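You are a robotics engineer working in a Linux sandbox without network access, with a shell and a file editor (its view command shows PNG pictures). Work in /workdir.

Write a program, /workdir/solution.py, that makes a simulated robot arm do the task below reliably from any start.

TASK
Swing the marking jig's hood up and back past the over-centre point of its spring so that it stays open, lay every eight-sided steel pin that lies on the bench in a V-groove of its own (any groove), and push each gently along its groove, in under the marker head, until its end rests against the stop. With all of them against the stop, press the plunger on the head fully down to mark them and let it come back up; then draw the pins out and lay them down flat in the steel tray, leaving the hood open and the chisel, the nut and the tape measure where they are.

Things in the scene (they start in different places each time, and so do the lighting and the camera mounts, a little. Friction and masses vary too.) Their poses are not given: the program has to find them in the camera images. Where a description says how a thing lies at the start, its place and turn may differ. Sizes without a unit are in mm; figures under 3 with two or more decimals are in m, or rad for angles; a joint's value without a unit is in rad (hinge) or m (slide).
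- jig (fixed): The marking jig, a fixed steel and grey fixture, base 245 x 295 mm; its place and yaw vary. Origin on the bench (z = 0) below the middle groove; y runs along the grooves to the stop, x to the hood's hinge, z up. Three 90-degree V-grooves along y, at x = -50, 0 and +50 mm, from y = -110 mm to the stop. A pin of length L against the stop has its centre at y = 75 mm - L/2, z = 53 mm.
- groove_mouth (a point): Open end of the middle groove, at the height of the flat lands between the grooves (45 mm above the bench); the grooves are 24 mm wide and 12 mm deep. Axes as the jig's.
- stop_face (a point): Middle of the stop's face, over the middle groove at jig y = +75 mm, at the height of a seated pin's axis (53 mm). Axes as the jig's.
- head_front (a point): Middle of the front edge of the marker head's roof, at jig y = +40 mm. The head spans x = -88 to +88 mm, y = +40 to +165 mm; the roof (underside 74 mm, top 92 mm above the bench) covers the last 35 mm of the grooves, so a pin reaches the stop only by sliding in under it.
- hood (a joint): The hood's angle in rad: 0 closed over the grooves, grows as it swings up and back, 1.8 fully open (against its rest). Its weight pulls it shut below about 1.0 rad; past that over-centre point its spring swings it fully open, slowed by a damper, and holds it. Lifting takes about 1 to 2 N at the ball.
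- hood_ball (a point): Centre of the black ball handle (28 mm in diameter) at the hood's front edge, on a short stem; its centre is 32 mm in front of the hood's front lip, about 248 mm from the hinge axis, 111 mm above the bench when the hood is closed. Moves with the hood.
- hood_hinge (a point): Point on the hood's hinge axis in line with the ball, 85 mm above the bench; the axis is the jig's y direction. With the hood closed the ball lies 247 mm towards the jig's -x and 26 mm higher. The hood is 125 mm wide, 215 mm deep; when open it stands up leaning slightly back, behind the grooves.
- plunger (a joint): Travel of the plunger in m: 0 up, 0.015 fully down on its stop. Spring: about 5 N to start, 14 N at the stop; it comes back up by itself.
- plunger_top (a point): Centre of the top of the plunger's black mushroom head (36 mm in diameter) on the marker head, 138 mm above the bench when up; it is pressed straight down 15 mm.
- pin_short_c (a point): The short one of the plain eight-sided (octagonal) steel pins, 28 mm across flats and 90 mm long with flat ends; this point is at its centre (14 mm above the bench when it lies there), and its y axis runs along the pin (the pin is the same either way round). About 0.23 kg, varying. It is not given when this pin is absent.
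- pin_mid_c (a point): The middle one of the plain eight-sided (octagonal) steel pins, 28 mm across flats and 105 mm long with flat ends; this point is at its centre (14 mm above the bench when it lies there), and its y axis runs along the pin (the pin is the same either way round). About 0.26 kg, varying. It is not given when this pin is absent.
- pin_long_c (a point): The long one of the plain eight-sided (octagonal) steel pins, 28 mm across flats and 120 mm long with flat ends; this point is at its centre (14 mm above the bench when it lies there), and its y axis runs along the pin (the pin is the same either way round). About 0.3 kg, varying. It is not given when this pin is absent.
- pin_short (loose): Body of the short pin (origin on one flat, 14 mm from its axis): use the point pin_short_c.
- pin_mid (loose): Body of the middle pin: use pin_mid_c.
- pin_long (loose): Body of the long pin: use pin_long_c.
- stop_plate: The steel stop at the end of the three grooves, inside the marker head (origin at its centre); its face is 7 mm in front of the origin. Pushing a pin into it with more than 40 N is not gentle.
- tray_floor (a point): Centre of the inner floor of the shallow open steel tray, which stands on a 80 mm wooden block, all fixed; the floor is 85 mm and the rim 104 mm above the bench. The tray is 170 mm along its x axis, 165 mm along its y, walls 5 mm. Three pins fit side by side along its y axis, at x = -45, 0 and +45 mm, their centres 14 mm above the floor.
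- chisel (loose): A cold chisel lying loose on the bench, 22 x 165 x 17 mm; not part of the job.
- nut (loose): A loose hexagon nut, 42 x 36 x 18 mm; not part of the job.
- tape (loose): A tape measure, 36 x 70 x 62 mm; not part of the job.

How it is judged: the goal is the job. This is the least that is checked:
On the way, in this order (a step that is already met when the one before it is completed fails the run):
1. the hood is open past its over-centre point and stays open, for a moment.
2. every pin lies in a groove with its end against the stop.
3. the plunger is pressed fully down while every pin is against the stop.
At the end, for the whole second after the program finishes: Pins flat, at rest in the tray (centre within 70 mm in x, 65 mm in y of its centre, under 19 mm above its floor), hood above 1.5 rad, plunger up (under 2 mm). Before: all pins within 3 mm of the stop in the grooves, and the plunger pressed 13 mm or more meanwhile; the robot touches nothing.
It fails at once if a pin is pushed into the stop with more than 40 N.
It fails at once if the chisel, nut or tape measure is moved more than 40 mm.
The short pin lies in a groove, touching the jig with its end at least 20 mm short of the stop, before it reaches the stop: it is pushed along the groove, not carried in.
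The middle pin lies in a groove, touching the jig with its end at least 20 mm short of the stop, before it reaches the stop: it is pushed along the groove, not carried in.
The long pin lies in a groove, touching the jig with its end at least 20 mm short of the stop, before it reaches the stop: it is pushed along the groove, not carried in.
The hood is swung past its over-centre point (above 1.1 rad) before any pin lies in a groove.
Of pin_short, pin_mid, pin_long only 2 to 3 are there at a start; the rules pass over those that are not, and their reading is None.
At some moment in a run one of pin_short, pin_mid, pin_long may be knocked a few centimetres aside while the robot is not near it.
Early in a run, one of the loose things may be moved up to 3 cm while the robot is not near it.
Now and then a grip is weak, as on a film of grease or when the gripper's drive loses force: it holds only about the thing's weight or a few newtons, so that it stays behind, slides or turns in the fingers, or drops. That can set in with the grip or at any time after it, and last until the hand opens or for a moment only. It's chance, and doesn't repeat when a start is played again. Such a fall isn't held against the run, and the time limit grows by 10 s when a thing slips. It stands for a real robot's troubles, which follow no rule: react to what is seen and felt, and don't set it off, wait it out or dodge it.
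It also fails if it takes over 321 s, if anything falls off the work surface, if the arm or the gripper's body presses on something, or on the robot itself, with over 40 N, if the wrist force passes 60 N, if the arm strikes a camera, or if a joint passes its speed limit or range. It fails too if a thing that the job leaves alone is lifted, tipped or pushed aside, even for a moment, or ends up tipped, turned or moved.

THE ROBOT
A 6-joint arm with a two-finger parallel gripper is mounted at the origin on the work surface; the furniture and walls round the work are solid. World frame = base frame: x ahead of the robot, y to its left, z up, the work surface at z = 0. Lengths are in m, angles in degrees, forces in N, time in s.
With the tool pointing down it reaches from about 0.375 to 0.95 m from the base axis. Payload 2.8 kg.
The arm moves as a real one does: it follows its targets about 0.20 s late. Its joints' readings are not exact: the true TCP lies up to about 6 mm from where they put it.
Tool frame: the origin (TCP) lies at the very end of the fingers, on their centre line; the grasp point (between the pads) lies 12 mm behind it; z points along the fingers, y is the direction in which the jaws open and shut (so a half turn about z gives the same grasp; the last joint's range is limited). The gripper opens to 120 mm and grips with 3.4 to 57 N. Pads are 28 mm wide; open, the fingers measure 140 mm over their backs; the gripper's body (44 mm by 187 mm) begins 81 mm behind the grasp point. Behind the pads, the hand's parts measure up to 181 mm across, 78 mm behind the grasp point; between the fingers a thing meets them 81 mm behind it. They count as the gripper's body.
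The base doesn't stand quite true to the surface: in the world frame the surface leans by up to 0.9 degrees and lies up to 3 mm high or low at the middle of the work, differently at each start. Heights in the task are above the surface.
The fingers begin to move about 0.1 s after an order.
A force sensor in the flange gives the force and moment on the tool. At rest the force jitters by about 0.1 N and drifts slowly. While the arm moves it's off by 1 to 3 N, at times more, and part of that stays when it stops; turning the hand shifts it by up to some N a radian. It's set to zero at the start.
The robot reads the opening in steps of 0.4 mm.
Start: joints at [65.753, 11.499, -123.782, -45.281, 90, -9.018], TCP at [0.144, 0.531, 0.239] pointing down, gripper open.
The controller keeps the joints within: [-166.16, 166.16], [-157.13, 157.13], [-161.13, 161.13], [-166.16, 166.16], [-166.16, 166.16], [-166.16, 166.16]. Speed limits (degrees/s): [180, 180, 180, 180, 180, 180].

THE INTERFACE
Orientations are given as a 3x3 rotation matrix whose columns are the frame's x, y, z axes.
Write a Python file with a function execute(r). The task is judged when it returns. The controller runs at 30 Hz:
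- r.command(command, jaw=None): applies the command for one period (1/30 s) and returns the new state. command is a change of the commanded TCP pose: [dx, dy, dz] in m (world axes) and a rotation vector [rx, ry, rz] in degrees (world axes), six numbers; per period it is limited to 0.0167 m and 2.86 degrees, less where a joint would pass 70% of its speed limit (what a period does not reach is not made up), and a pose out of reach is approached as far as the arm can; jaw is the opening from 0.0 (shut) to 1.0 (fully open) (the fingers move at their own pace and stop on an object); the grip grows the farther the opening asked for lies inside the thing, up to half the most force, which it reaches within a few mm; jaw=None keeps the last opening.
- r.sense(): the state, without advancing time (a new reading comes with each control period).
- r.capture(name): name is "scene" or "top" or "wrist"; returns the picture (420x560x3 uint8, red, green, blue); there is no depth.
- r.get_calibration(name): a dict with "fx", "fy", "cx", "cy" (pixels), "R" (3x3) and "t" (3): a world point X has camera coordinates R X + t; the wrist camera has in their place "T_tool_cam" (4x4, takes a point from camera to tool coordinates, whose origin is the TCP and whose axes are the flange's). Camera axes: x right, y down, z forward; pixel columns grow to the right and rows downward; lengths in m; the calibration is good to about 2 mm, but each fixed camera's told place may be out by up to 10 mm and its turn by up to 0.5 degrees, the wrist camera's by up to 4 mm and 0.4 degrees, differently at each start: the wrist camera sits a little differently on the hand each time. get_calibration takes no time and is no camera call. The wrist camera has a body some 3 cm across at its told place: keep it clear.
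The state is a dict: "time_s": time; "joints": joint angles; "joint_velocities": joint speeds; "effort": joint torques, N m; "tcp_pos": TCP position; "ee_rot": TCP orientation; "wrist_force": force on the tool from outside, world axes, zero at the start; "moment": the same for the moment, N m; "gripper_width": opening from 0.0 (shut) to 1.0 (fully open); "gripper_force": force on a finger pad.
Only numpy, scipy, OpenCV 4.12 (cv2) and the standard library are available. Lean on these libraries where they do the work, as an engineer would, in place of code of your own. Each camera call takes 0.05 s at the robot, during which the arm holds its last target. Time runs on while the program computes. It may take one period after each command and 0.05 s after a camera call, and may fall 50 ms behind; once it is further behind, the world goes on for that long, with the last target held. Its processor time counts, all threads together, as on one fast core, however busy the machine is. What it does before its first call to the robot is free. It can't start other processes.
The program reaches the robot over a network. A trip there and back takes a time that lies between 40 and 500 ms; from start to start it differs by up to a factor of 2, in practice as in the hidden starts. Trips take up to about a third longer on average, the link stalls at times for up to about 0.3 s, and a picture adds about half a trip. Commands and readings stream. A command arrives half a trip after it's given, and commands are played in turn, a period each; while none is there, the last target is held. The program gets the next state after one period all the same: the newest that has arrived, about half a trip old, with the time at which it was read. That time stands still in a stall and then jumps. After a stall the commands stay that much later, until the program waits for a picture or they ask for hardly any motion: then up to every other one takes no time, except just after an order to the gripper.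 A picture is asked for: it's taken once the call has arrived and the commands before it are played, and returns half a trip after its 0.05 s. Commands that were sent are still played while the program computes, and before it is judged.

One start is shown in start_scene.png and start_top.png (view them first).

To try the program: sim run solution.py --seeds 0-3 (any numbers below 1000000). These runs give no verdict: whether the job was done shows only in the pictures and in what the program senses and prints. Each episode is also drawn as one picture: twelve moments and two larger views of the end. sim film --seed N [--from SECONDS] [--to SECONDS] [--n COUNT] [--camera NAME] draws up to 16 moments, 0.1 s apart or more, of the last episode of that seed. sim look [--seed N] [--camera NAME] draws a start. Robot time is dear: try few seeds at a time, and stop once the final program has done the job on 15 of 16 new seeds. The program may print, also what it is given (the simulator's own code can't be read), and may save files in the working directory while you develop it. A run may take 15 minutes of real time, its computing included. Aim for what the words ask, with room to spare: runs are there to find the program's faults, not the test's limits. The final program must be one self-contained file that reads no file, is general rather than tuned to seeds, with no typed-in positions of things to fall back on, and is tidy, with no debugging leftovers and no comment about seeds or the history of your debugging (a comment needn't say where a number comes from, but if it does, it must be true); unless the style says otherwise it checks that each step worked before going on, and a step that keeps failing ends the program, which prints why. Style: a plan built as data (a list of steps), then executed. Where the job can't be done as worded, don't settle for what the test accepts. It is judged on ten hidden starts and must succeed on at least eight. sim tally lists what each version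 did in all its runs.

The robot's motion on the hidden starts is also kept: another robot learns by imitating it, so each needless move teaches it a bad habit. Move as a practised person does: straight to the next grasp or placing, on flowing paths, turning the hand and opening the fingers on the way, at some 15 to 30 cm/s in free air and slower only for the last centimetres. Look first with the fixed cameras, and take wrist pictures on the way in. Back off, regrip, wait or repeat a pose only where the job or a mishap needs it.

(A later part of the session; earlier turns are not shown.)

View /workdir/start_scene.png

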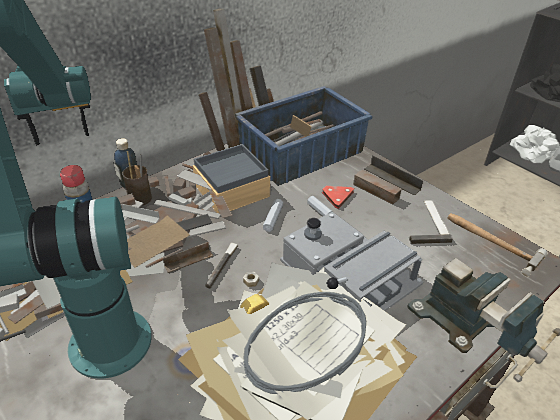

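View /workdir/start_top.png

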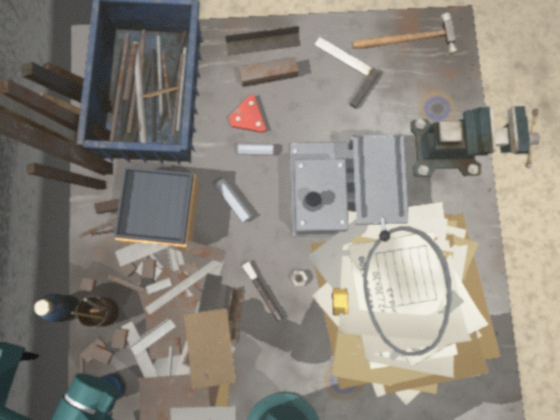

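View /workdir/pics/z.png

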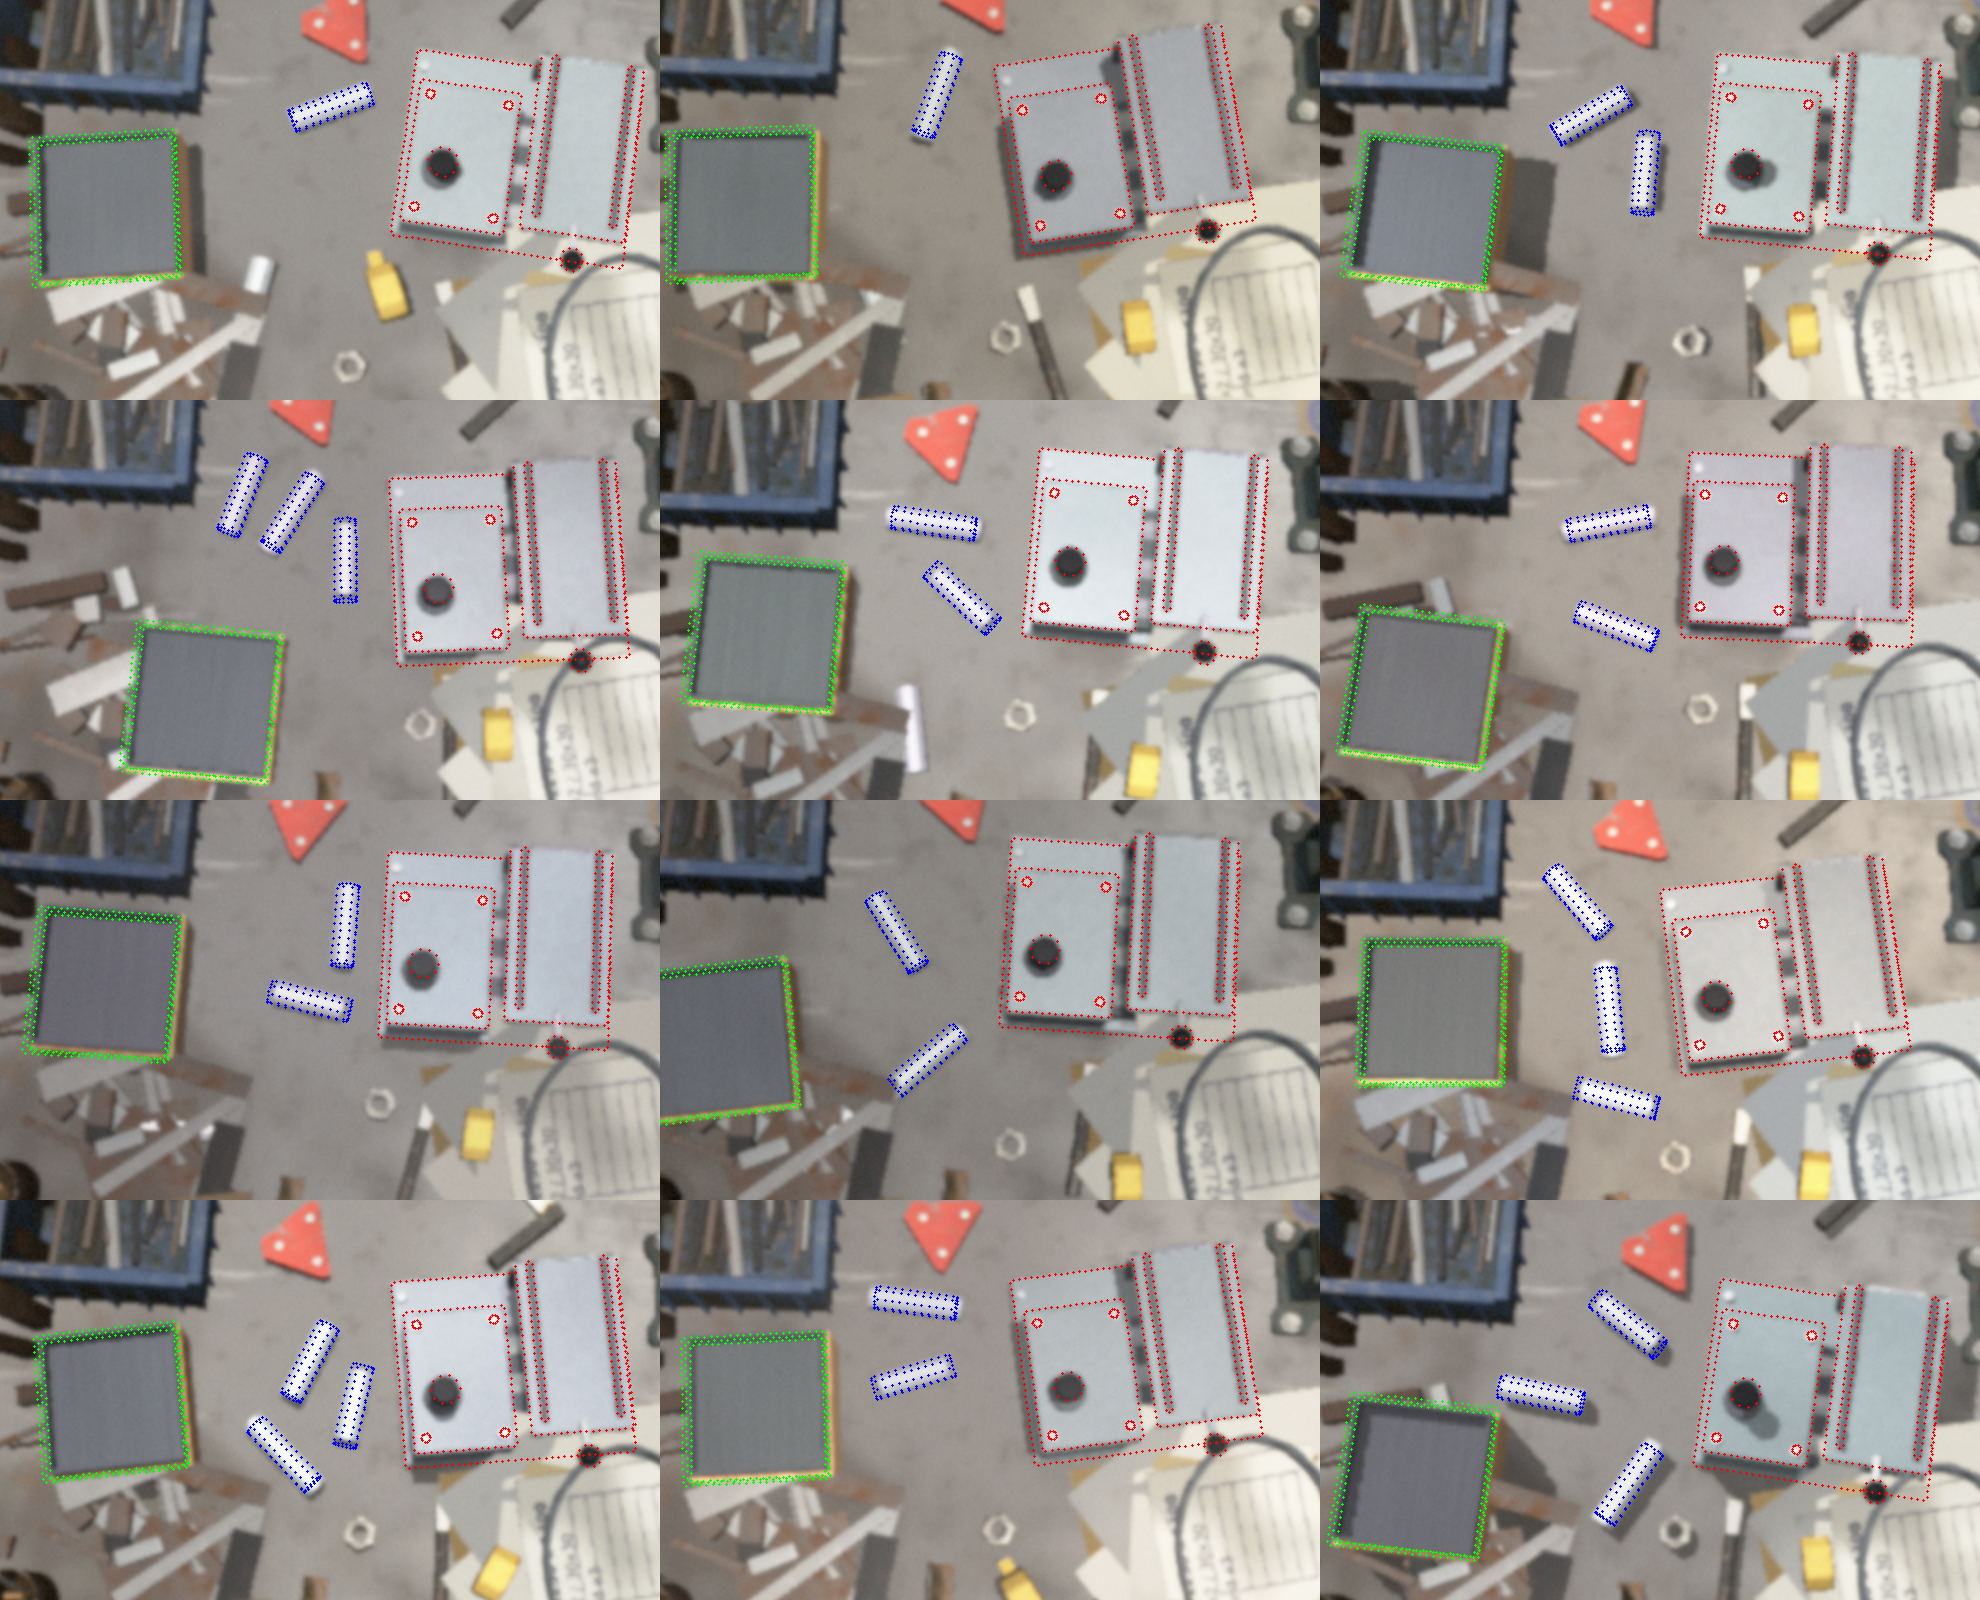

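```bash
cd /workdir/dev; python3 - <<'E'
s=open('p1_vision.py').read()
a=s.index('TRAY_BOX ='); b=s.index('def hood_pose')
s=s[:a]+'''TRAY_BOX = mm((-91, -89, 0), (91, 89, 104))
TRAY = Edges([rectangle(-85, 85, -82.5, 82.5, 104), rectangle(-80, 80, -77.5, 77.5, 104),
              rectangle(-80, 80, -77.5, 77.5, 85)], 8 * MM)
PIN_AREA = mm((320, -120, -100), (820, 300, 100))


'''+s[b:]
s=s.replace("patches = [(rectangle(-106, 106, -104, 104, 0), -2.5), (rectangle(-90, 90, -88, 88, 0), 1)]","patches = [(rectangle(-101, 101, -99, 99, 0), -2.5), (rectangle(-85, 85, -83, 83, 0), 1)]")
s=s.replace("""    pins = []
    for level""","""    steel = (blueness > 0) & (cv2.dilate(blueness, np.ones((5, 5))) < 0.2)
    pins = []
    for level""").replace("> level) & (blueness > 0))","> level) & steel)")
open('p1_vision.py','w').write(s)
s=open('t_top.py').read()
s=s.replace("free=lambda c: ","free=lambda c: box_distance(PIN_AREA,c)<0 and ").replace("print(i,J[:2,3].round(3),round(heading(J),1),round(s,2),Tr[:2,3].round(3),round(heading(Tr),1),round(s2,2),len(P),[p[:2,3].round(2).tolist() for p in P],'%.2f %.2f %.2f'%(t1-t0,t2-t1,time.process_time()-t2))","print(i,round(s2,2),len(P),end=' | ')")
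open('t_top.py','w').write(s)
E
export OMP_NUM_THREADS=1 OPENBLAS_NUM_THREADS=1; python3 t_top.py
cat > t_w.py <<'E'
from t_top import *
import pickle,glob,sys
np.set_printoptions(precision=1,suppress=True,linewidth=200)
def wview(p,C):
    H=pose(p[3]['tcp_pos'],p[3]['ee_rot']); v=View(p[1],p[2],H@C)
    for b in hand_boxes(p[3]['gripper_width']*.12): v.cover(apply(H,box_corners(b)))
    return v
def desc(T): return np.r_[T[:3,3]*1e3,Rotation.from_matrix(T[:3,:3]).as_euler('xyz',degrees=True)]
if __name__=='__main__':
  ims=[]
  for s in (7,2,6,1,24,22,5):
    log,pics=pickle.load(open('../data/v%d.pkl'%s,'rb'))
    top=fixed(pics[0][1],pics[0][2]); J0,_=find_jig(top); Tr,_=find_tray(top)
    t0=time.process_time(); C=calibrate_wrist(pics[2][1],pics[2][2],.12); t1=time.process_time()
    print(s,'cal',desc(np.linalg.inv(pics[2][2]['T_tool_cam'])@C),desc(np.linalg.inv(pics[2][2]['T_tool_cam'])@calibrate_wrist(pics[4][1],pics[2][2],.12)),round(t1-t0,2))
    v=wview(pics[7],C); t0=time.process_time()
    J,sc=align(v,SHUT_JIG,J0@nudges(span(21,3),span(21,3),span(5,5)),(5,5,5,.5,.5,1.5))
    print('  jig',desc(J0),desc(J),round(sc,2),round(time.process_time()-t0,2))
    im=cv2.resize(pics[7][1],None,fx=1,fy=1); draw(im,v,SHUT_JIG,J,(255,0,0),1); ims.append(im)
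    Tr=J@np.linalg.inv(J0)@Tr
    vs=[wview(pics[i],C) for i in (4,5)]; t0=time.process_time()
    c=np.array([.42,.17,0]); c[2]=-local(J,c)[2]+.014
    S=find_pins(vs,c,.11,PIN_LENGTHS,lambda T:box_distance(TRAY_BOX,local(Tr,T[:3,3]))>.01,8)
    print('  time',round(time.process_time()-t0,2),c*1e3)
    for x in S[:5]: print('    %.2f'%x.score,desc(x.pose),x.length)
    for i,v in zip((4,5),vs):
        im=pics[i][1].copy(); draw(im,v,PIN_EDGES[S[0].length],S[0].pose,(255,0,0),1); draw(im,v,TRAY,Tr,(0,255,0),1); ims.append(im)
    ims.append(np.repeat(np.uint8(255*(vs[1].edge_distance.min(0)>0))[...,None],3,2))
  save('z',grid(ims[:20],4))
E
python3 t_w.py
```

View /workdir/pics/z.png

```text
0 0.82 1 | 1 0.82 1 | 2 0.8 2 | 3 0.83 3 | 4 0.81 2 | 5 0.86 2 | 6 0.82 2 | 7 0.81 2 | 8 0.85 3 | 9 0.82 3 | 10 0.82 2 | 11 0.74 3 | 12 0.82 2 | 13 0.83 2 | 14 0.8 2 | 15 0.8 2 | 16 0.85 3 | 17 0.83 3 | 18 0.87 2 | 19 0.83 2 | 20 0.74 3 | 21 0.84 2 | 22 0.83 2 | 23 0.84 2 | 24 0.83 2 | 25 0.8 3 | 26 0.84 2 | 27 0.85 3 | 28 0.85 2 | 29 0.81 2 | 30 0.82 3 | 31 0.85 3 | 32 0.81 2 | 33 0.76 2 | 34 0.83 2 | 35 0.83 2 | 36 0.83 3 | 37 0.87 2 | 38 0.84 3 | 39 0.82 2 | 40 0.82 2 | 41 0.82 3 | 42 0.8 3 | 43 0.83 3 | 44 0.75 1 | 45 0.8 2 | 46 0.8 3 | 47 0.81 2 | 48 0.78 2 | 49 0.81 1 | 50 0.81 3 | 51 0.82 3 | 52 0.82 2 | 53 0.85 2 | 54 0.84 1 | 55 0.82 2 | 7 cal [ 2.1  0.3 -0.5  0.1 -0.   0.2] [ 2.1  0.6 -0.4  0.2 -0.   0.1] 0.31
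  jig [ 586.3 -166.5   -0.     0.    -0.    -4.4] [ 575.3 -167.2   -5.     0.9    0.5   -4.7] 0.76 0.23
  time 1.09 [420.  170.   15.6]
    0.80 [456.1 103.   14.2   0.1  -0.4 129.8] 0.12
    0.70 [450.5 109.8  14.3   0.1  -0.5 129.8] 0.105
    0.67 [445.6 115.6  14.3   0.1  -0.4 129.9] 0.09
    0.63 [458.3 103.7  15.9   0.1   0.3 131.6] 0.12
    0.61 [446.8 115.6  15.    0.1   0.1 131.1] 0.09
2 cal [ 0.4 -2.4 -2.4 -0.1 -0.1 -0.2] [ 0.5 -2.3 -2.4 -0.  -0.1 -0.2] 0.19
  jig [ 572.4 -194.6    0.     0.    -0.    -7.4] [ 558.3 -196.9   -6.     0.5    0.2   -7. ] 0.77 0.17
  time 0.79 [420.  170.   11.9]
    0.41 [378.3 211.8  13.2   0.1  -0.1  92.1] 0.105
    0.40 [390.1 207.2  15.2   0.    0.1  92.6] 0.09
    0.37 [389.1 201.6  14.2  -0.    0.2  93. ] 0.105
    0.37 [372.8 220.7   9.9   0.   -0.1  90.3] 0.09
    0.34 [379.6 215.6  11.8  -0.    0.   86.7] 0.09
6 cal [-0.5 -0.5  1.6 -0.   0.1  0.1] [ 0.2 -0.9  0.5  0.   0.   0.1] 0.12
  jig [ 581.3 -197.6   -0.     0.    -0.    -1.8] [ 571.9 -194.3   -2.9    0.3    0.9   -2.1] 0.74 0.16
  time 0.88 [420.  170.   15.9]
    0.33 [368.1 197.5  17.3   0.1   0.   87.1] 0.09
    0.33 [373.  204.5  18.4  -0.    0.2  81.1] 0.105
    0.32 [373.7 195.3  19.6  -0.   -0.   81. ] 0.09
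    0.29 [367.7 206.   16.8   0.1  -0.1  86.8] 0.105
    0.29 [359.2 220.    8.5  -0.    0.   87.8] 0.09
1 cal [ 3.5 -1.3 -1.  -0.1  0.1  0.2] [ 3.5 -1.1 -1.   0.   0.1  0.2] 0.12
  jig [ 569.7 -150.    -0.     0.    -0.     7.7] [ 571.2 -164.4   -6.     0.1    0.6    7.8] 0.78 0.18
  time 0.94 [420.  170.    9.9]
    0.45 [388.2 170.8  13.8   0.1   0.6  23.1] 0.09
    0.44 [388.1 170.8  13.7   0.    0.6  23.2] 0.09
    0.35 [380.9 168.7  13.3   0.    0.3  22.4] 0.105
    0.33 [379.  171.9  11.6   0.1   0.   19.8] 0.105
    0.32 [373.9 166.3  13.1   0.    0.1  21.9] 0.12
24 cal [ 3.7  3.5 -1.9 -0.1  0.1  0.2] [ 3.7  3.6 -1.9 -0.1  0.1  0.1] 0.12
  jig [ 559.4 -176.9   -0.     0.    -0.     0.2] [ 561.3 -191.6   -4.9    0.5    0.     0. ] 0.75 0.15
  time 0.83 [420.  170.   12.4]
    0.41 [406.6 156.5  14.7   0.1   0.1   9.3] 0.105
    0.40 [406.6 156.5  14.7   0.1   0.1   9.4] 0.105
    0.37 [415.8 157.4  15.3   0.1   0.2   9.8] 0.09
    0.35 [416.3 157.9  14.9   0.1  -0.2   9. ] 0.09
    0.30 [401.2 155.4  15.    0.1  -0.    9.2] 0.12
22 cal [ 0.2 -0.9 -2.5 -0.2  0.   0.1] [ 0.2 -0.7 -2.4 -0.1  0.   0. ] 0.13
  jig [ 567.3 -204.5    0.    -0.    -0.     2.3] [ 563.8 -201.5   -4.9    0.     0.7    2.7] 0.76 0.14
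  time 0.72 [420.  170.   10.8]
    0.75 [487.6  56.3  10.1   0.2  -0.3 136.5] 0.12
    0.75 [487.6  56.3  10.1   0.2  -0.3 136.5] 0.12
    0.73 [482.   61.5  10.1   0.2  -0.3 136.4] 0.105
    0.73 [482.   61.5  10.1   0.2  -0.3 136.4] 0.105
    0.71 [476.8  66.5  10.3   0.2  -0.3 136.3] 0.09
5 cal [-0.2  3.5 -2.5 -0.1  0.  -0.2] [-0.   3.7 -2.6  0.  -0.  -0.1] 0.1
  jig [ 587.8 -171.4   -0.     0.    -0.    -3.9] [ 587.7 -171.3   -7.2    0.7   -0.3   -3.8] 0.73 0.16
  time 0.82 [420.  170.    9.9]
    0.18 [332.6 183.9  12.    0.    0.1 163.5] 0.09
    0.15 [338.6 182.   11.9  -0.    0.1 163. ] 0.105
    0.11 [330.6 185.   12.4  -0.   -0.1 162.5] 0.12
    0.11 [335.  209.4  15.4  -0.   -0.   72.2] 0.09
    0.09 [322.6 201.7  12.2   0.   -0.   71.4] 0.12
```

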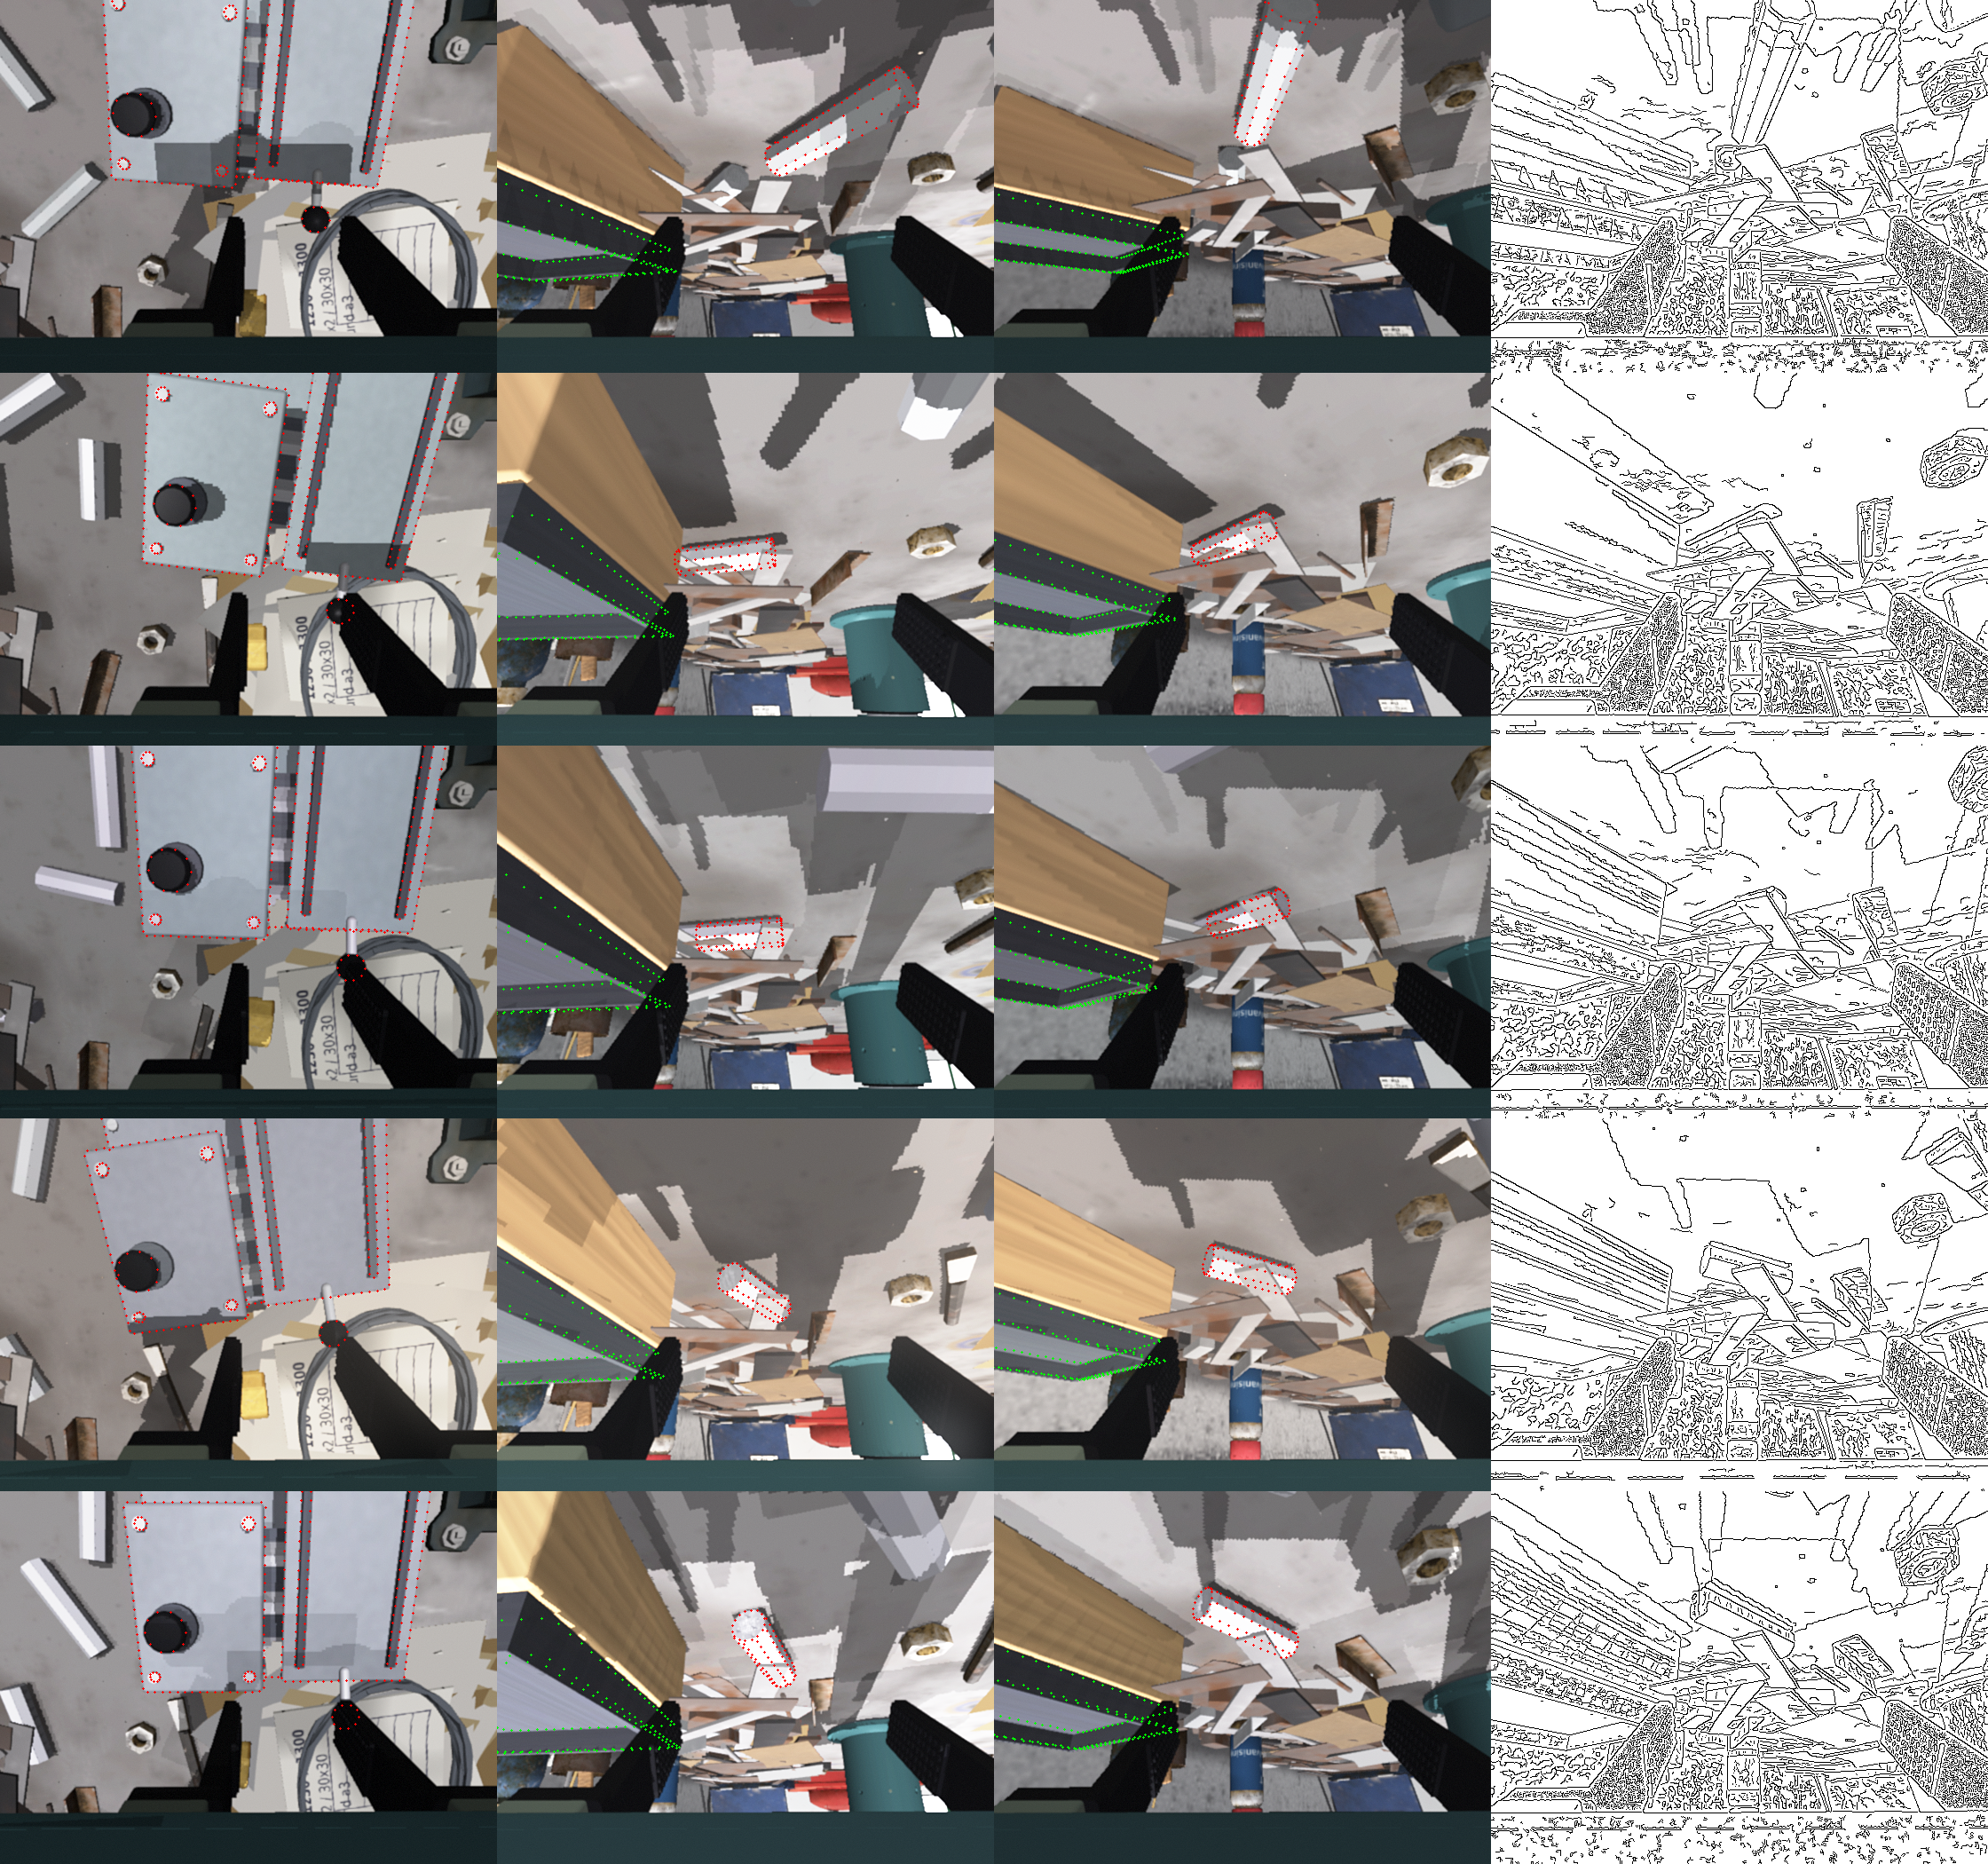

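```bash
cd /workdir/dev; export OMP_NUM_THREADS=1 OPENBLAS_NUM_THREADS=1; cat > t2.py <<'E'
from t_w import *
ims=[]
for i in (49,33,48,4):
    d=load(i); top=fixed(d['top'],d['ctop']); plan=Plan(top,.019,.0015)
    b,br=plan.of(top.blueness),plan.of(top.brightness)
    lift = [c - cv2.blur(cv2.morphologyEx(c, cv2.MORPH_OPEN, np.ones((29, 29))), (9, 9)) for c in (b, br)]
    f=lift[0] + 0.03 * np.minimum(lift[1], 0.4)
    for m in (b,f): ims.append(cv2.applyColorMap(np.clip(60+m[250:560,80:400]*1600,0,255).astype('u1'),cv2.COLORMAP_TURBO)[...,::-1])
save('z2',grid(ims,4))
p1=pickle.load(open('../data/x1.pkl','rb'))[1]; p2=pickle.load(open('../data/x2.pkl','rb'))[1]
C=calibrate_wrist(p1[2][1],p1[2][2],.12); top=fixed(p1[0][1],p1[0][2]); J0,_=find_jig(top); Tr,_=find_tray(top)
J,sc=align(wview(p1[7],C),SHUT_JIG,J0@nudges(span(21,3),span(21,3),span(5,5)),(5,5,5,.5,.5,1.5)); print(desc(J),sc)
ims=[]
for k in (5,13,14,21):
    v=wview(p2[k],C); J2,sc=align(v,OPEN_JIG,J@nudges(span(4,2),span(4,2)),(2,2,2,.3,.3,.4)); print(k,desc(J2),sc)
    im=cv2.resize(p2[k][1],None,fx=1.5,fy=1.5); draw(im,v,OPEN_JIG,J2,(255,0,0),1.5)
    if k==5: draw(im,v,HOOD,hood_pose(J,1.8),(0,255,0),1.5)
    ims.append(im)
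A=np.arange(0,1.9,.02)
for k in (2,4,5):
    s=wview(p2[k],C).match(HOOD,np.array([hood_pose(J,a) for a in A]),5); print('hood',A[s.argmax()],s.max(),s[A<1.1].max())
Tr=J@np.linalg.inv(J0)@Tr; print(desc(Tr))
for p in (p1[3],p1[6],p2[0]):
    v=wview(p,C); T2,sc=align(v,TRAY,Tr@nudges(span(10,2),span(10,2),span(3,3)),(4,4,3,.3,.3,1)); print('tray',desc(T2),sc)
    im=cv2.resize(p[1],None,fx=1.5,fy=1.5); draw(im,v,TRAY,T2,(255,0,0),1.5); ims.append(im)
for p in (p2[6],p2[9]):
    v=wview(p,C); t0=time.process_time(); S=find_pins([v],np.array([.618,.1395,.014]),.075,PIN_LENGTHS,lambda T:True,3); print(time.process_time()-t0)
    for x in S[:3]: print('    %.2f'%x.score,desc(x.pose),x.length)
    im=cv2.resize(p[1],None,fx=1.5,fy=1.5); draw(im,v,PIN_EDGES[S[0].length],S[0].pose,(255,0,0),1.5); ims.append(im)
save('z',grid(ims,3))
E
python3 t2.py
```

View /workdir/pics/z.png

View /workdir/pics/z2.png

```text
[ 576.1 -167.9   -4.     0.8    0.3   -4.8] 0.7896236853740217
5 [ 574.4 -166.6   -5.1    0.4    0.3   -4.8] 0.6860878134534345
13 [ 576.2 -164.8   -2.5    0.9    0.2   -4.7] 0.5212921995607975
14 [ 576.3 -164.8   -1.9    0.8    0.1   -4.6] 0.4780948041665433
21 [ 576.6 -165.9   -3.5    0.7    0.2   -5. ] 0.44261384621644634
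hood 0.0 0.7542625110819593 0.7542625110819593
hood 1.24 0.8826167536716835 0.45130588548600403
hood 1.8 0.809996019329941 0.45332339014942286
[471.9 338.6   3.9   0.9   0.2   5.5]
tray [478.  341.1  -0.2   0.8   0.1   5.5] 0.8359326956407078
tray [478.1 336.7   2.1   0.8   0.1   5.4] 0.7181927170416321
tray [480.5 334.4   6.4   0.8   0.1   5.5] 0.6647648255517877
0.37428074099999975
    0.79 [572.2 112.8  16.   -0.    0.   31.2] 0.105
    0.71 [566.  109.1  16.4  -0.   -0.   31.2] 0.09
    0.67 [565.3 108.4  13.5  -0.   -0.1  31.3] 0.12
0.264106795
    0.88 [571.8 112.6  14.3  -0.   -0.1  31.3] 0.105
    0.80 [564.9 108.3  12.6  -0.   -0.2  31.3] 0.12
    0.71 [567.8 109.9  12.4  -0.    0.   31.2] 0.09
```

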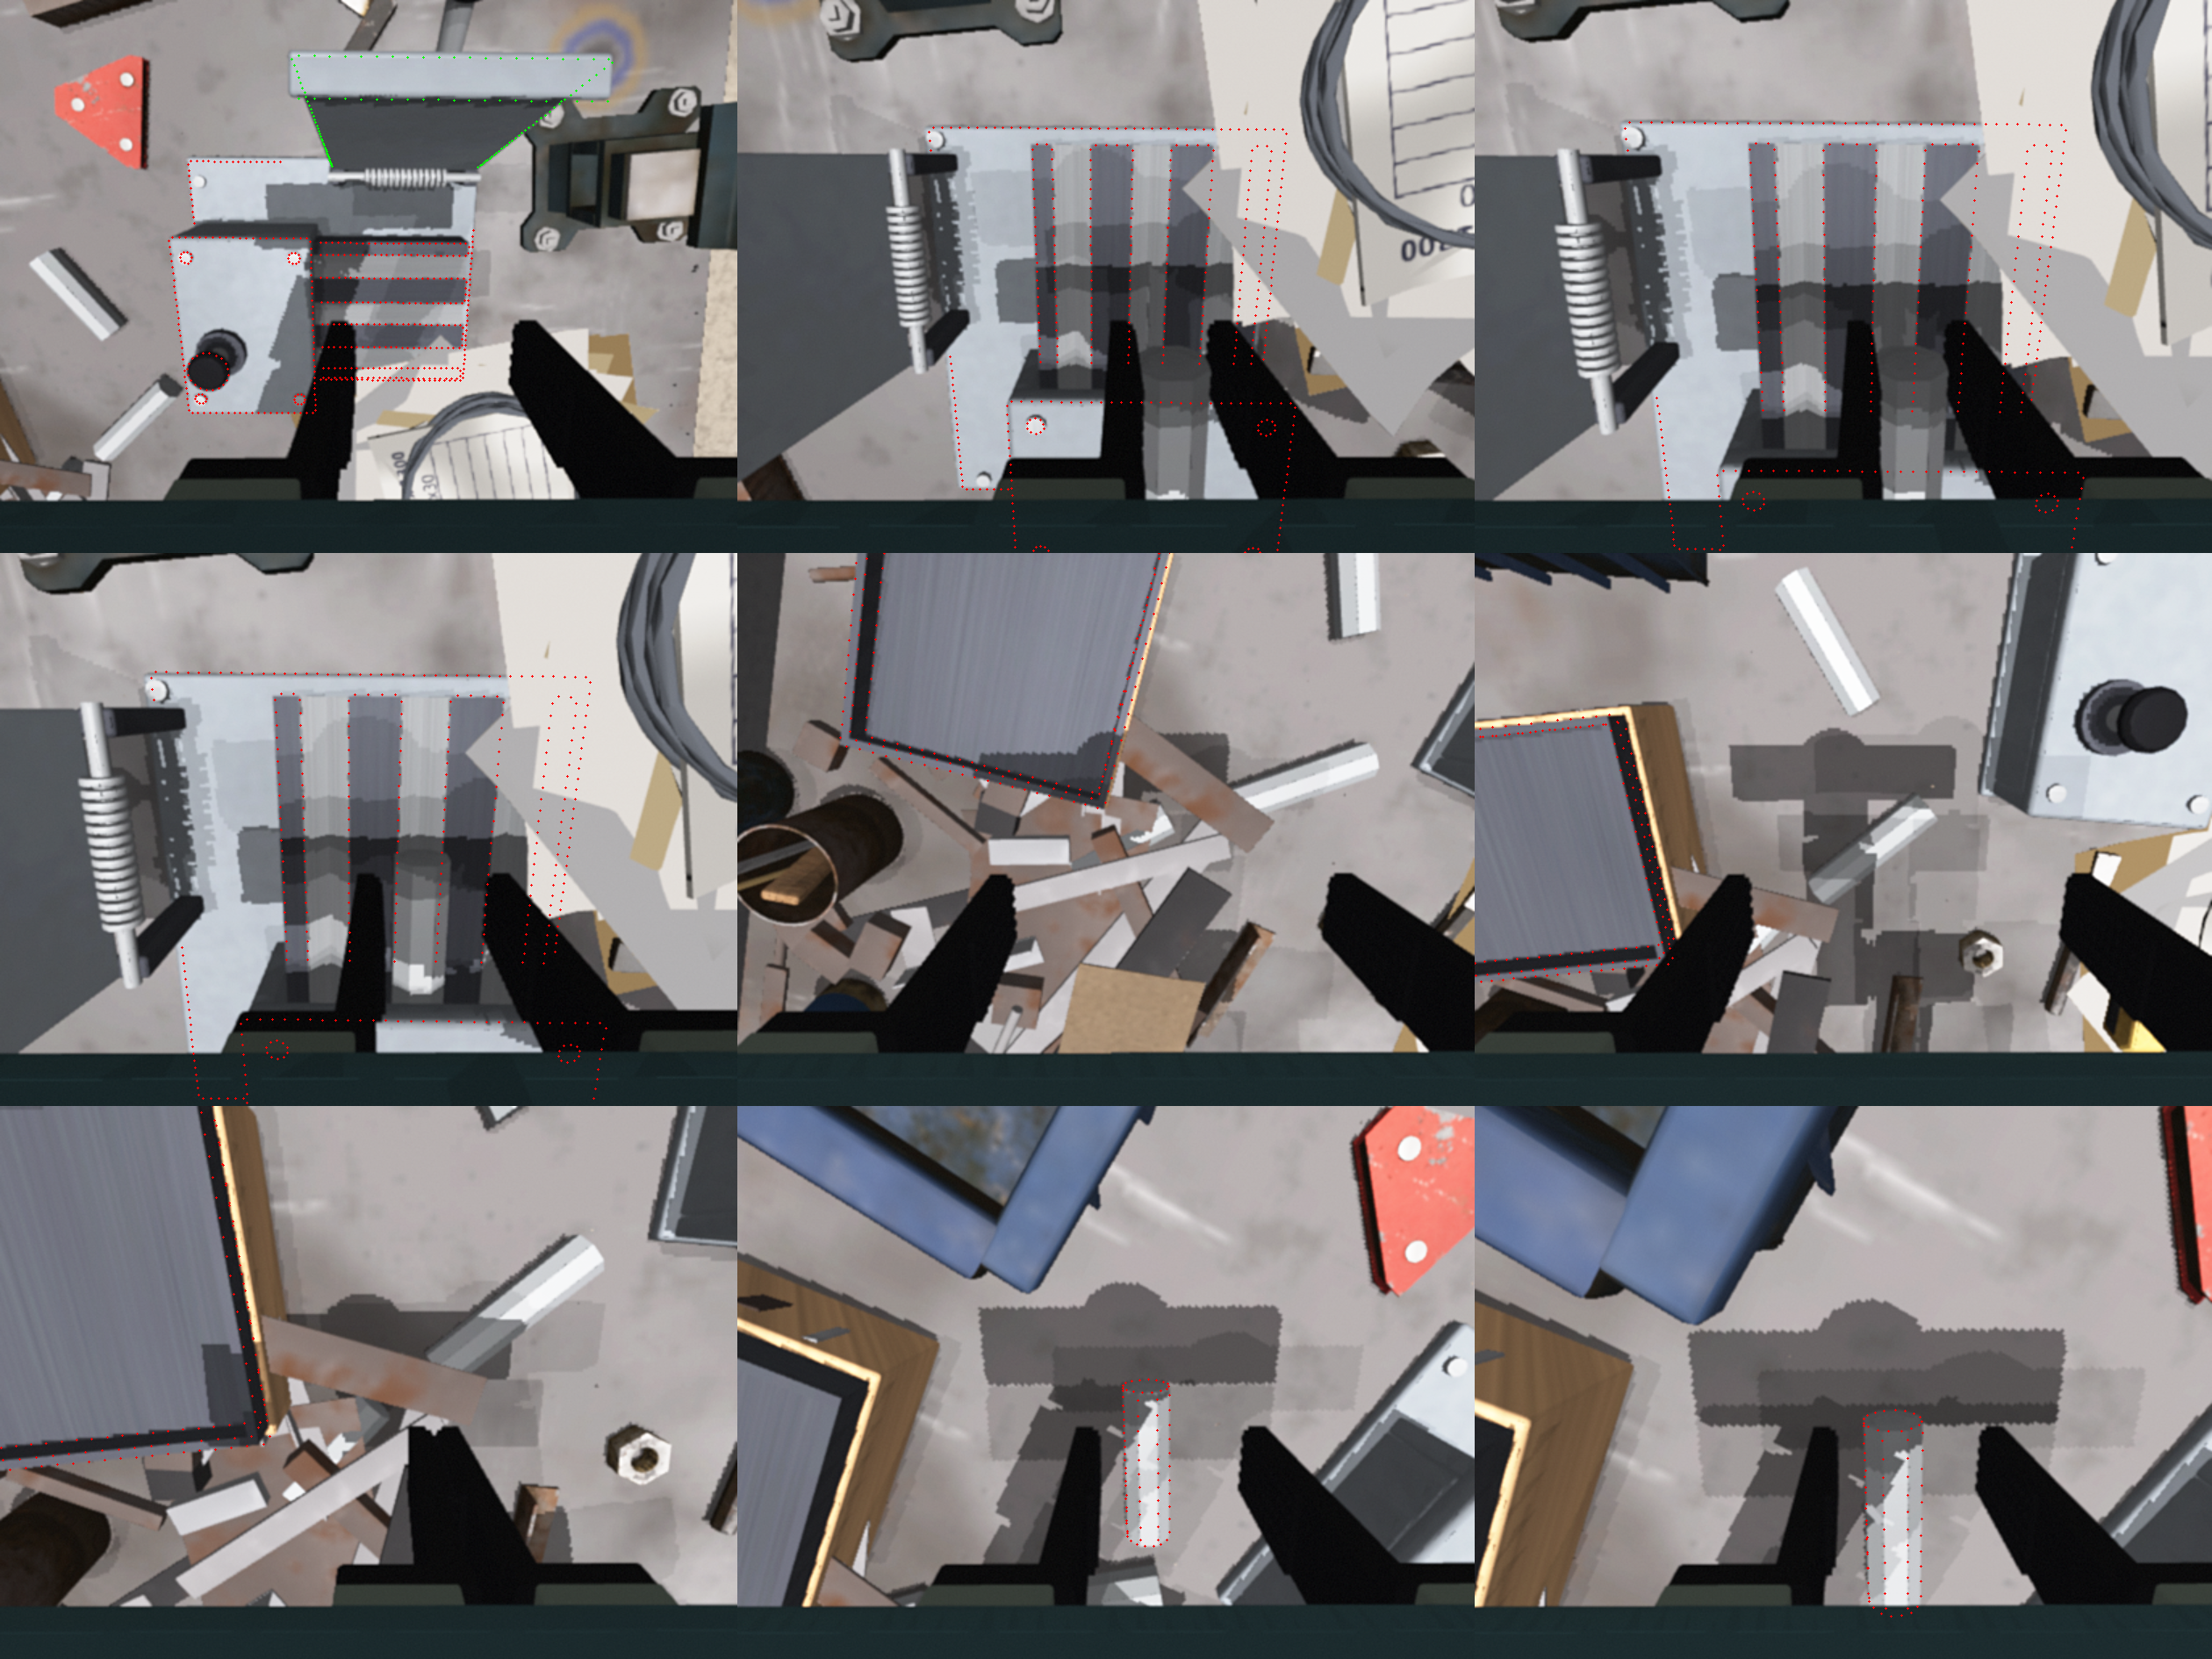

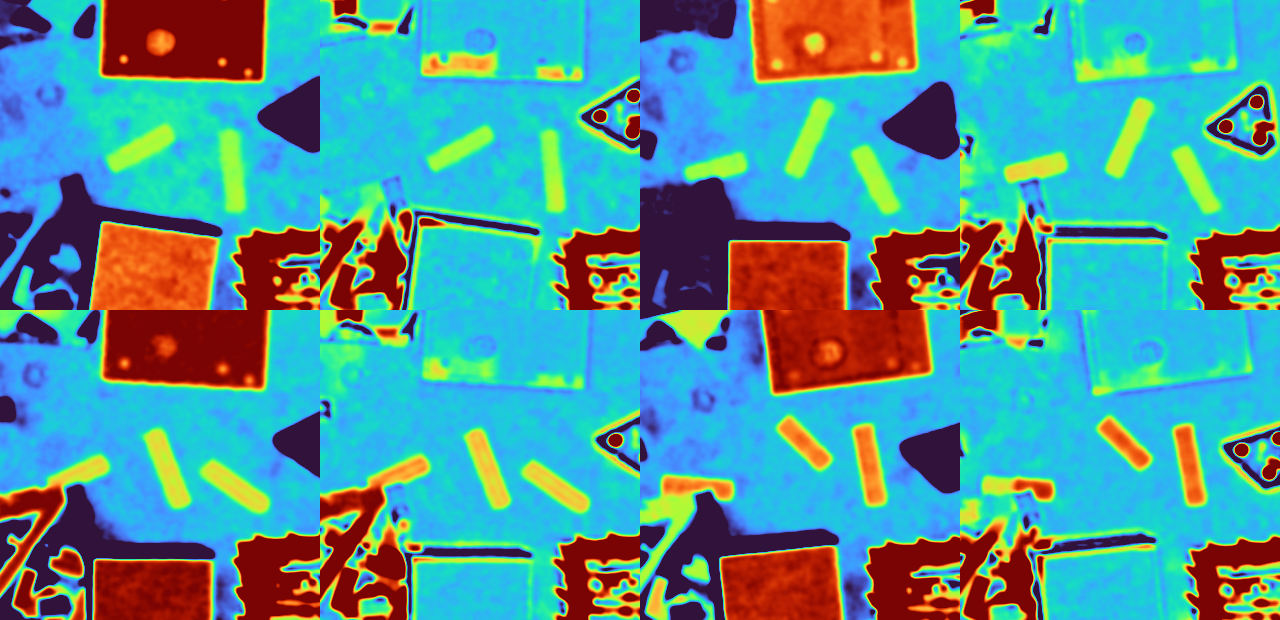

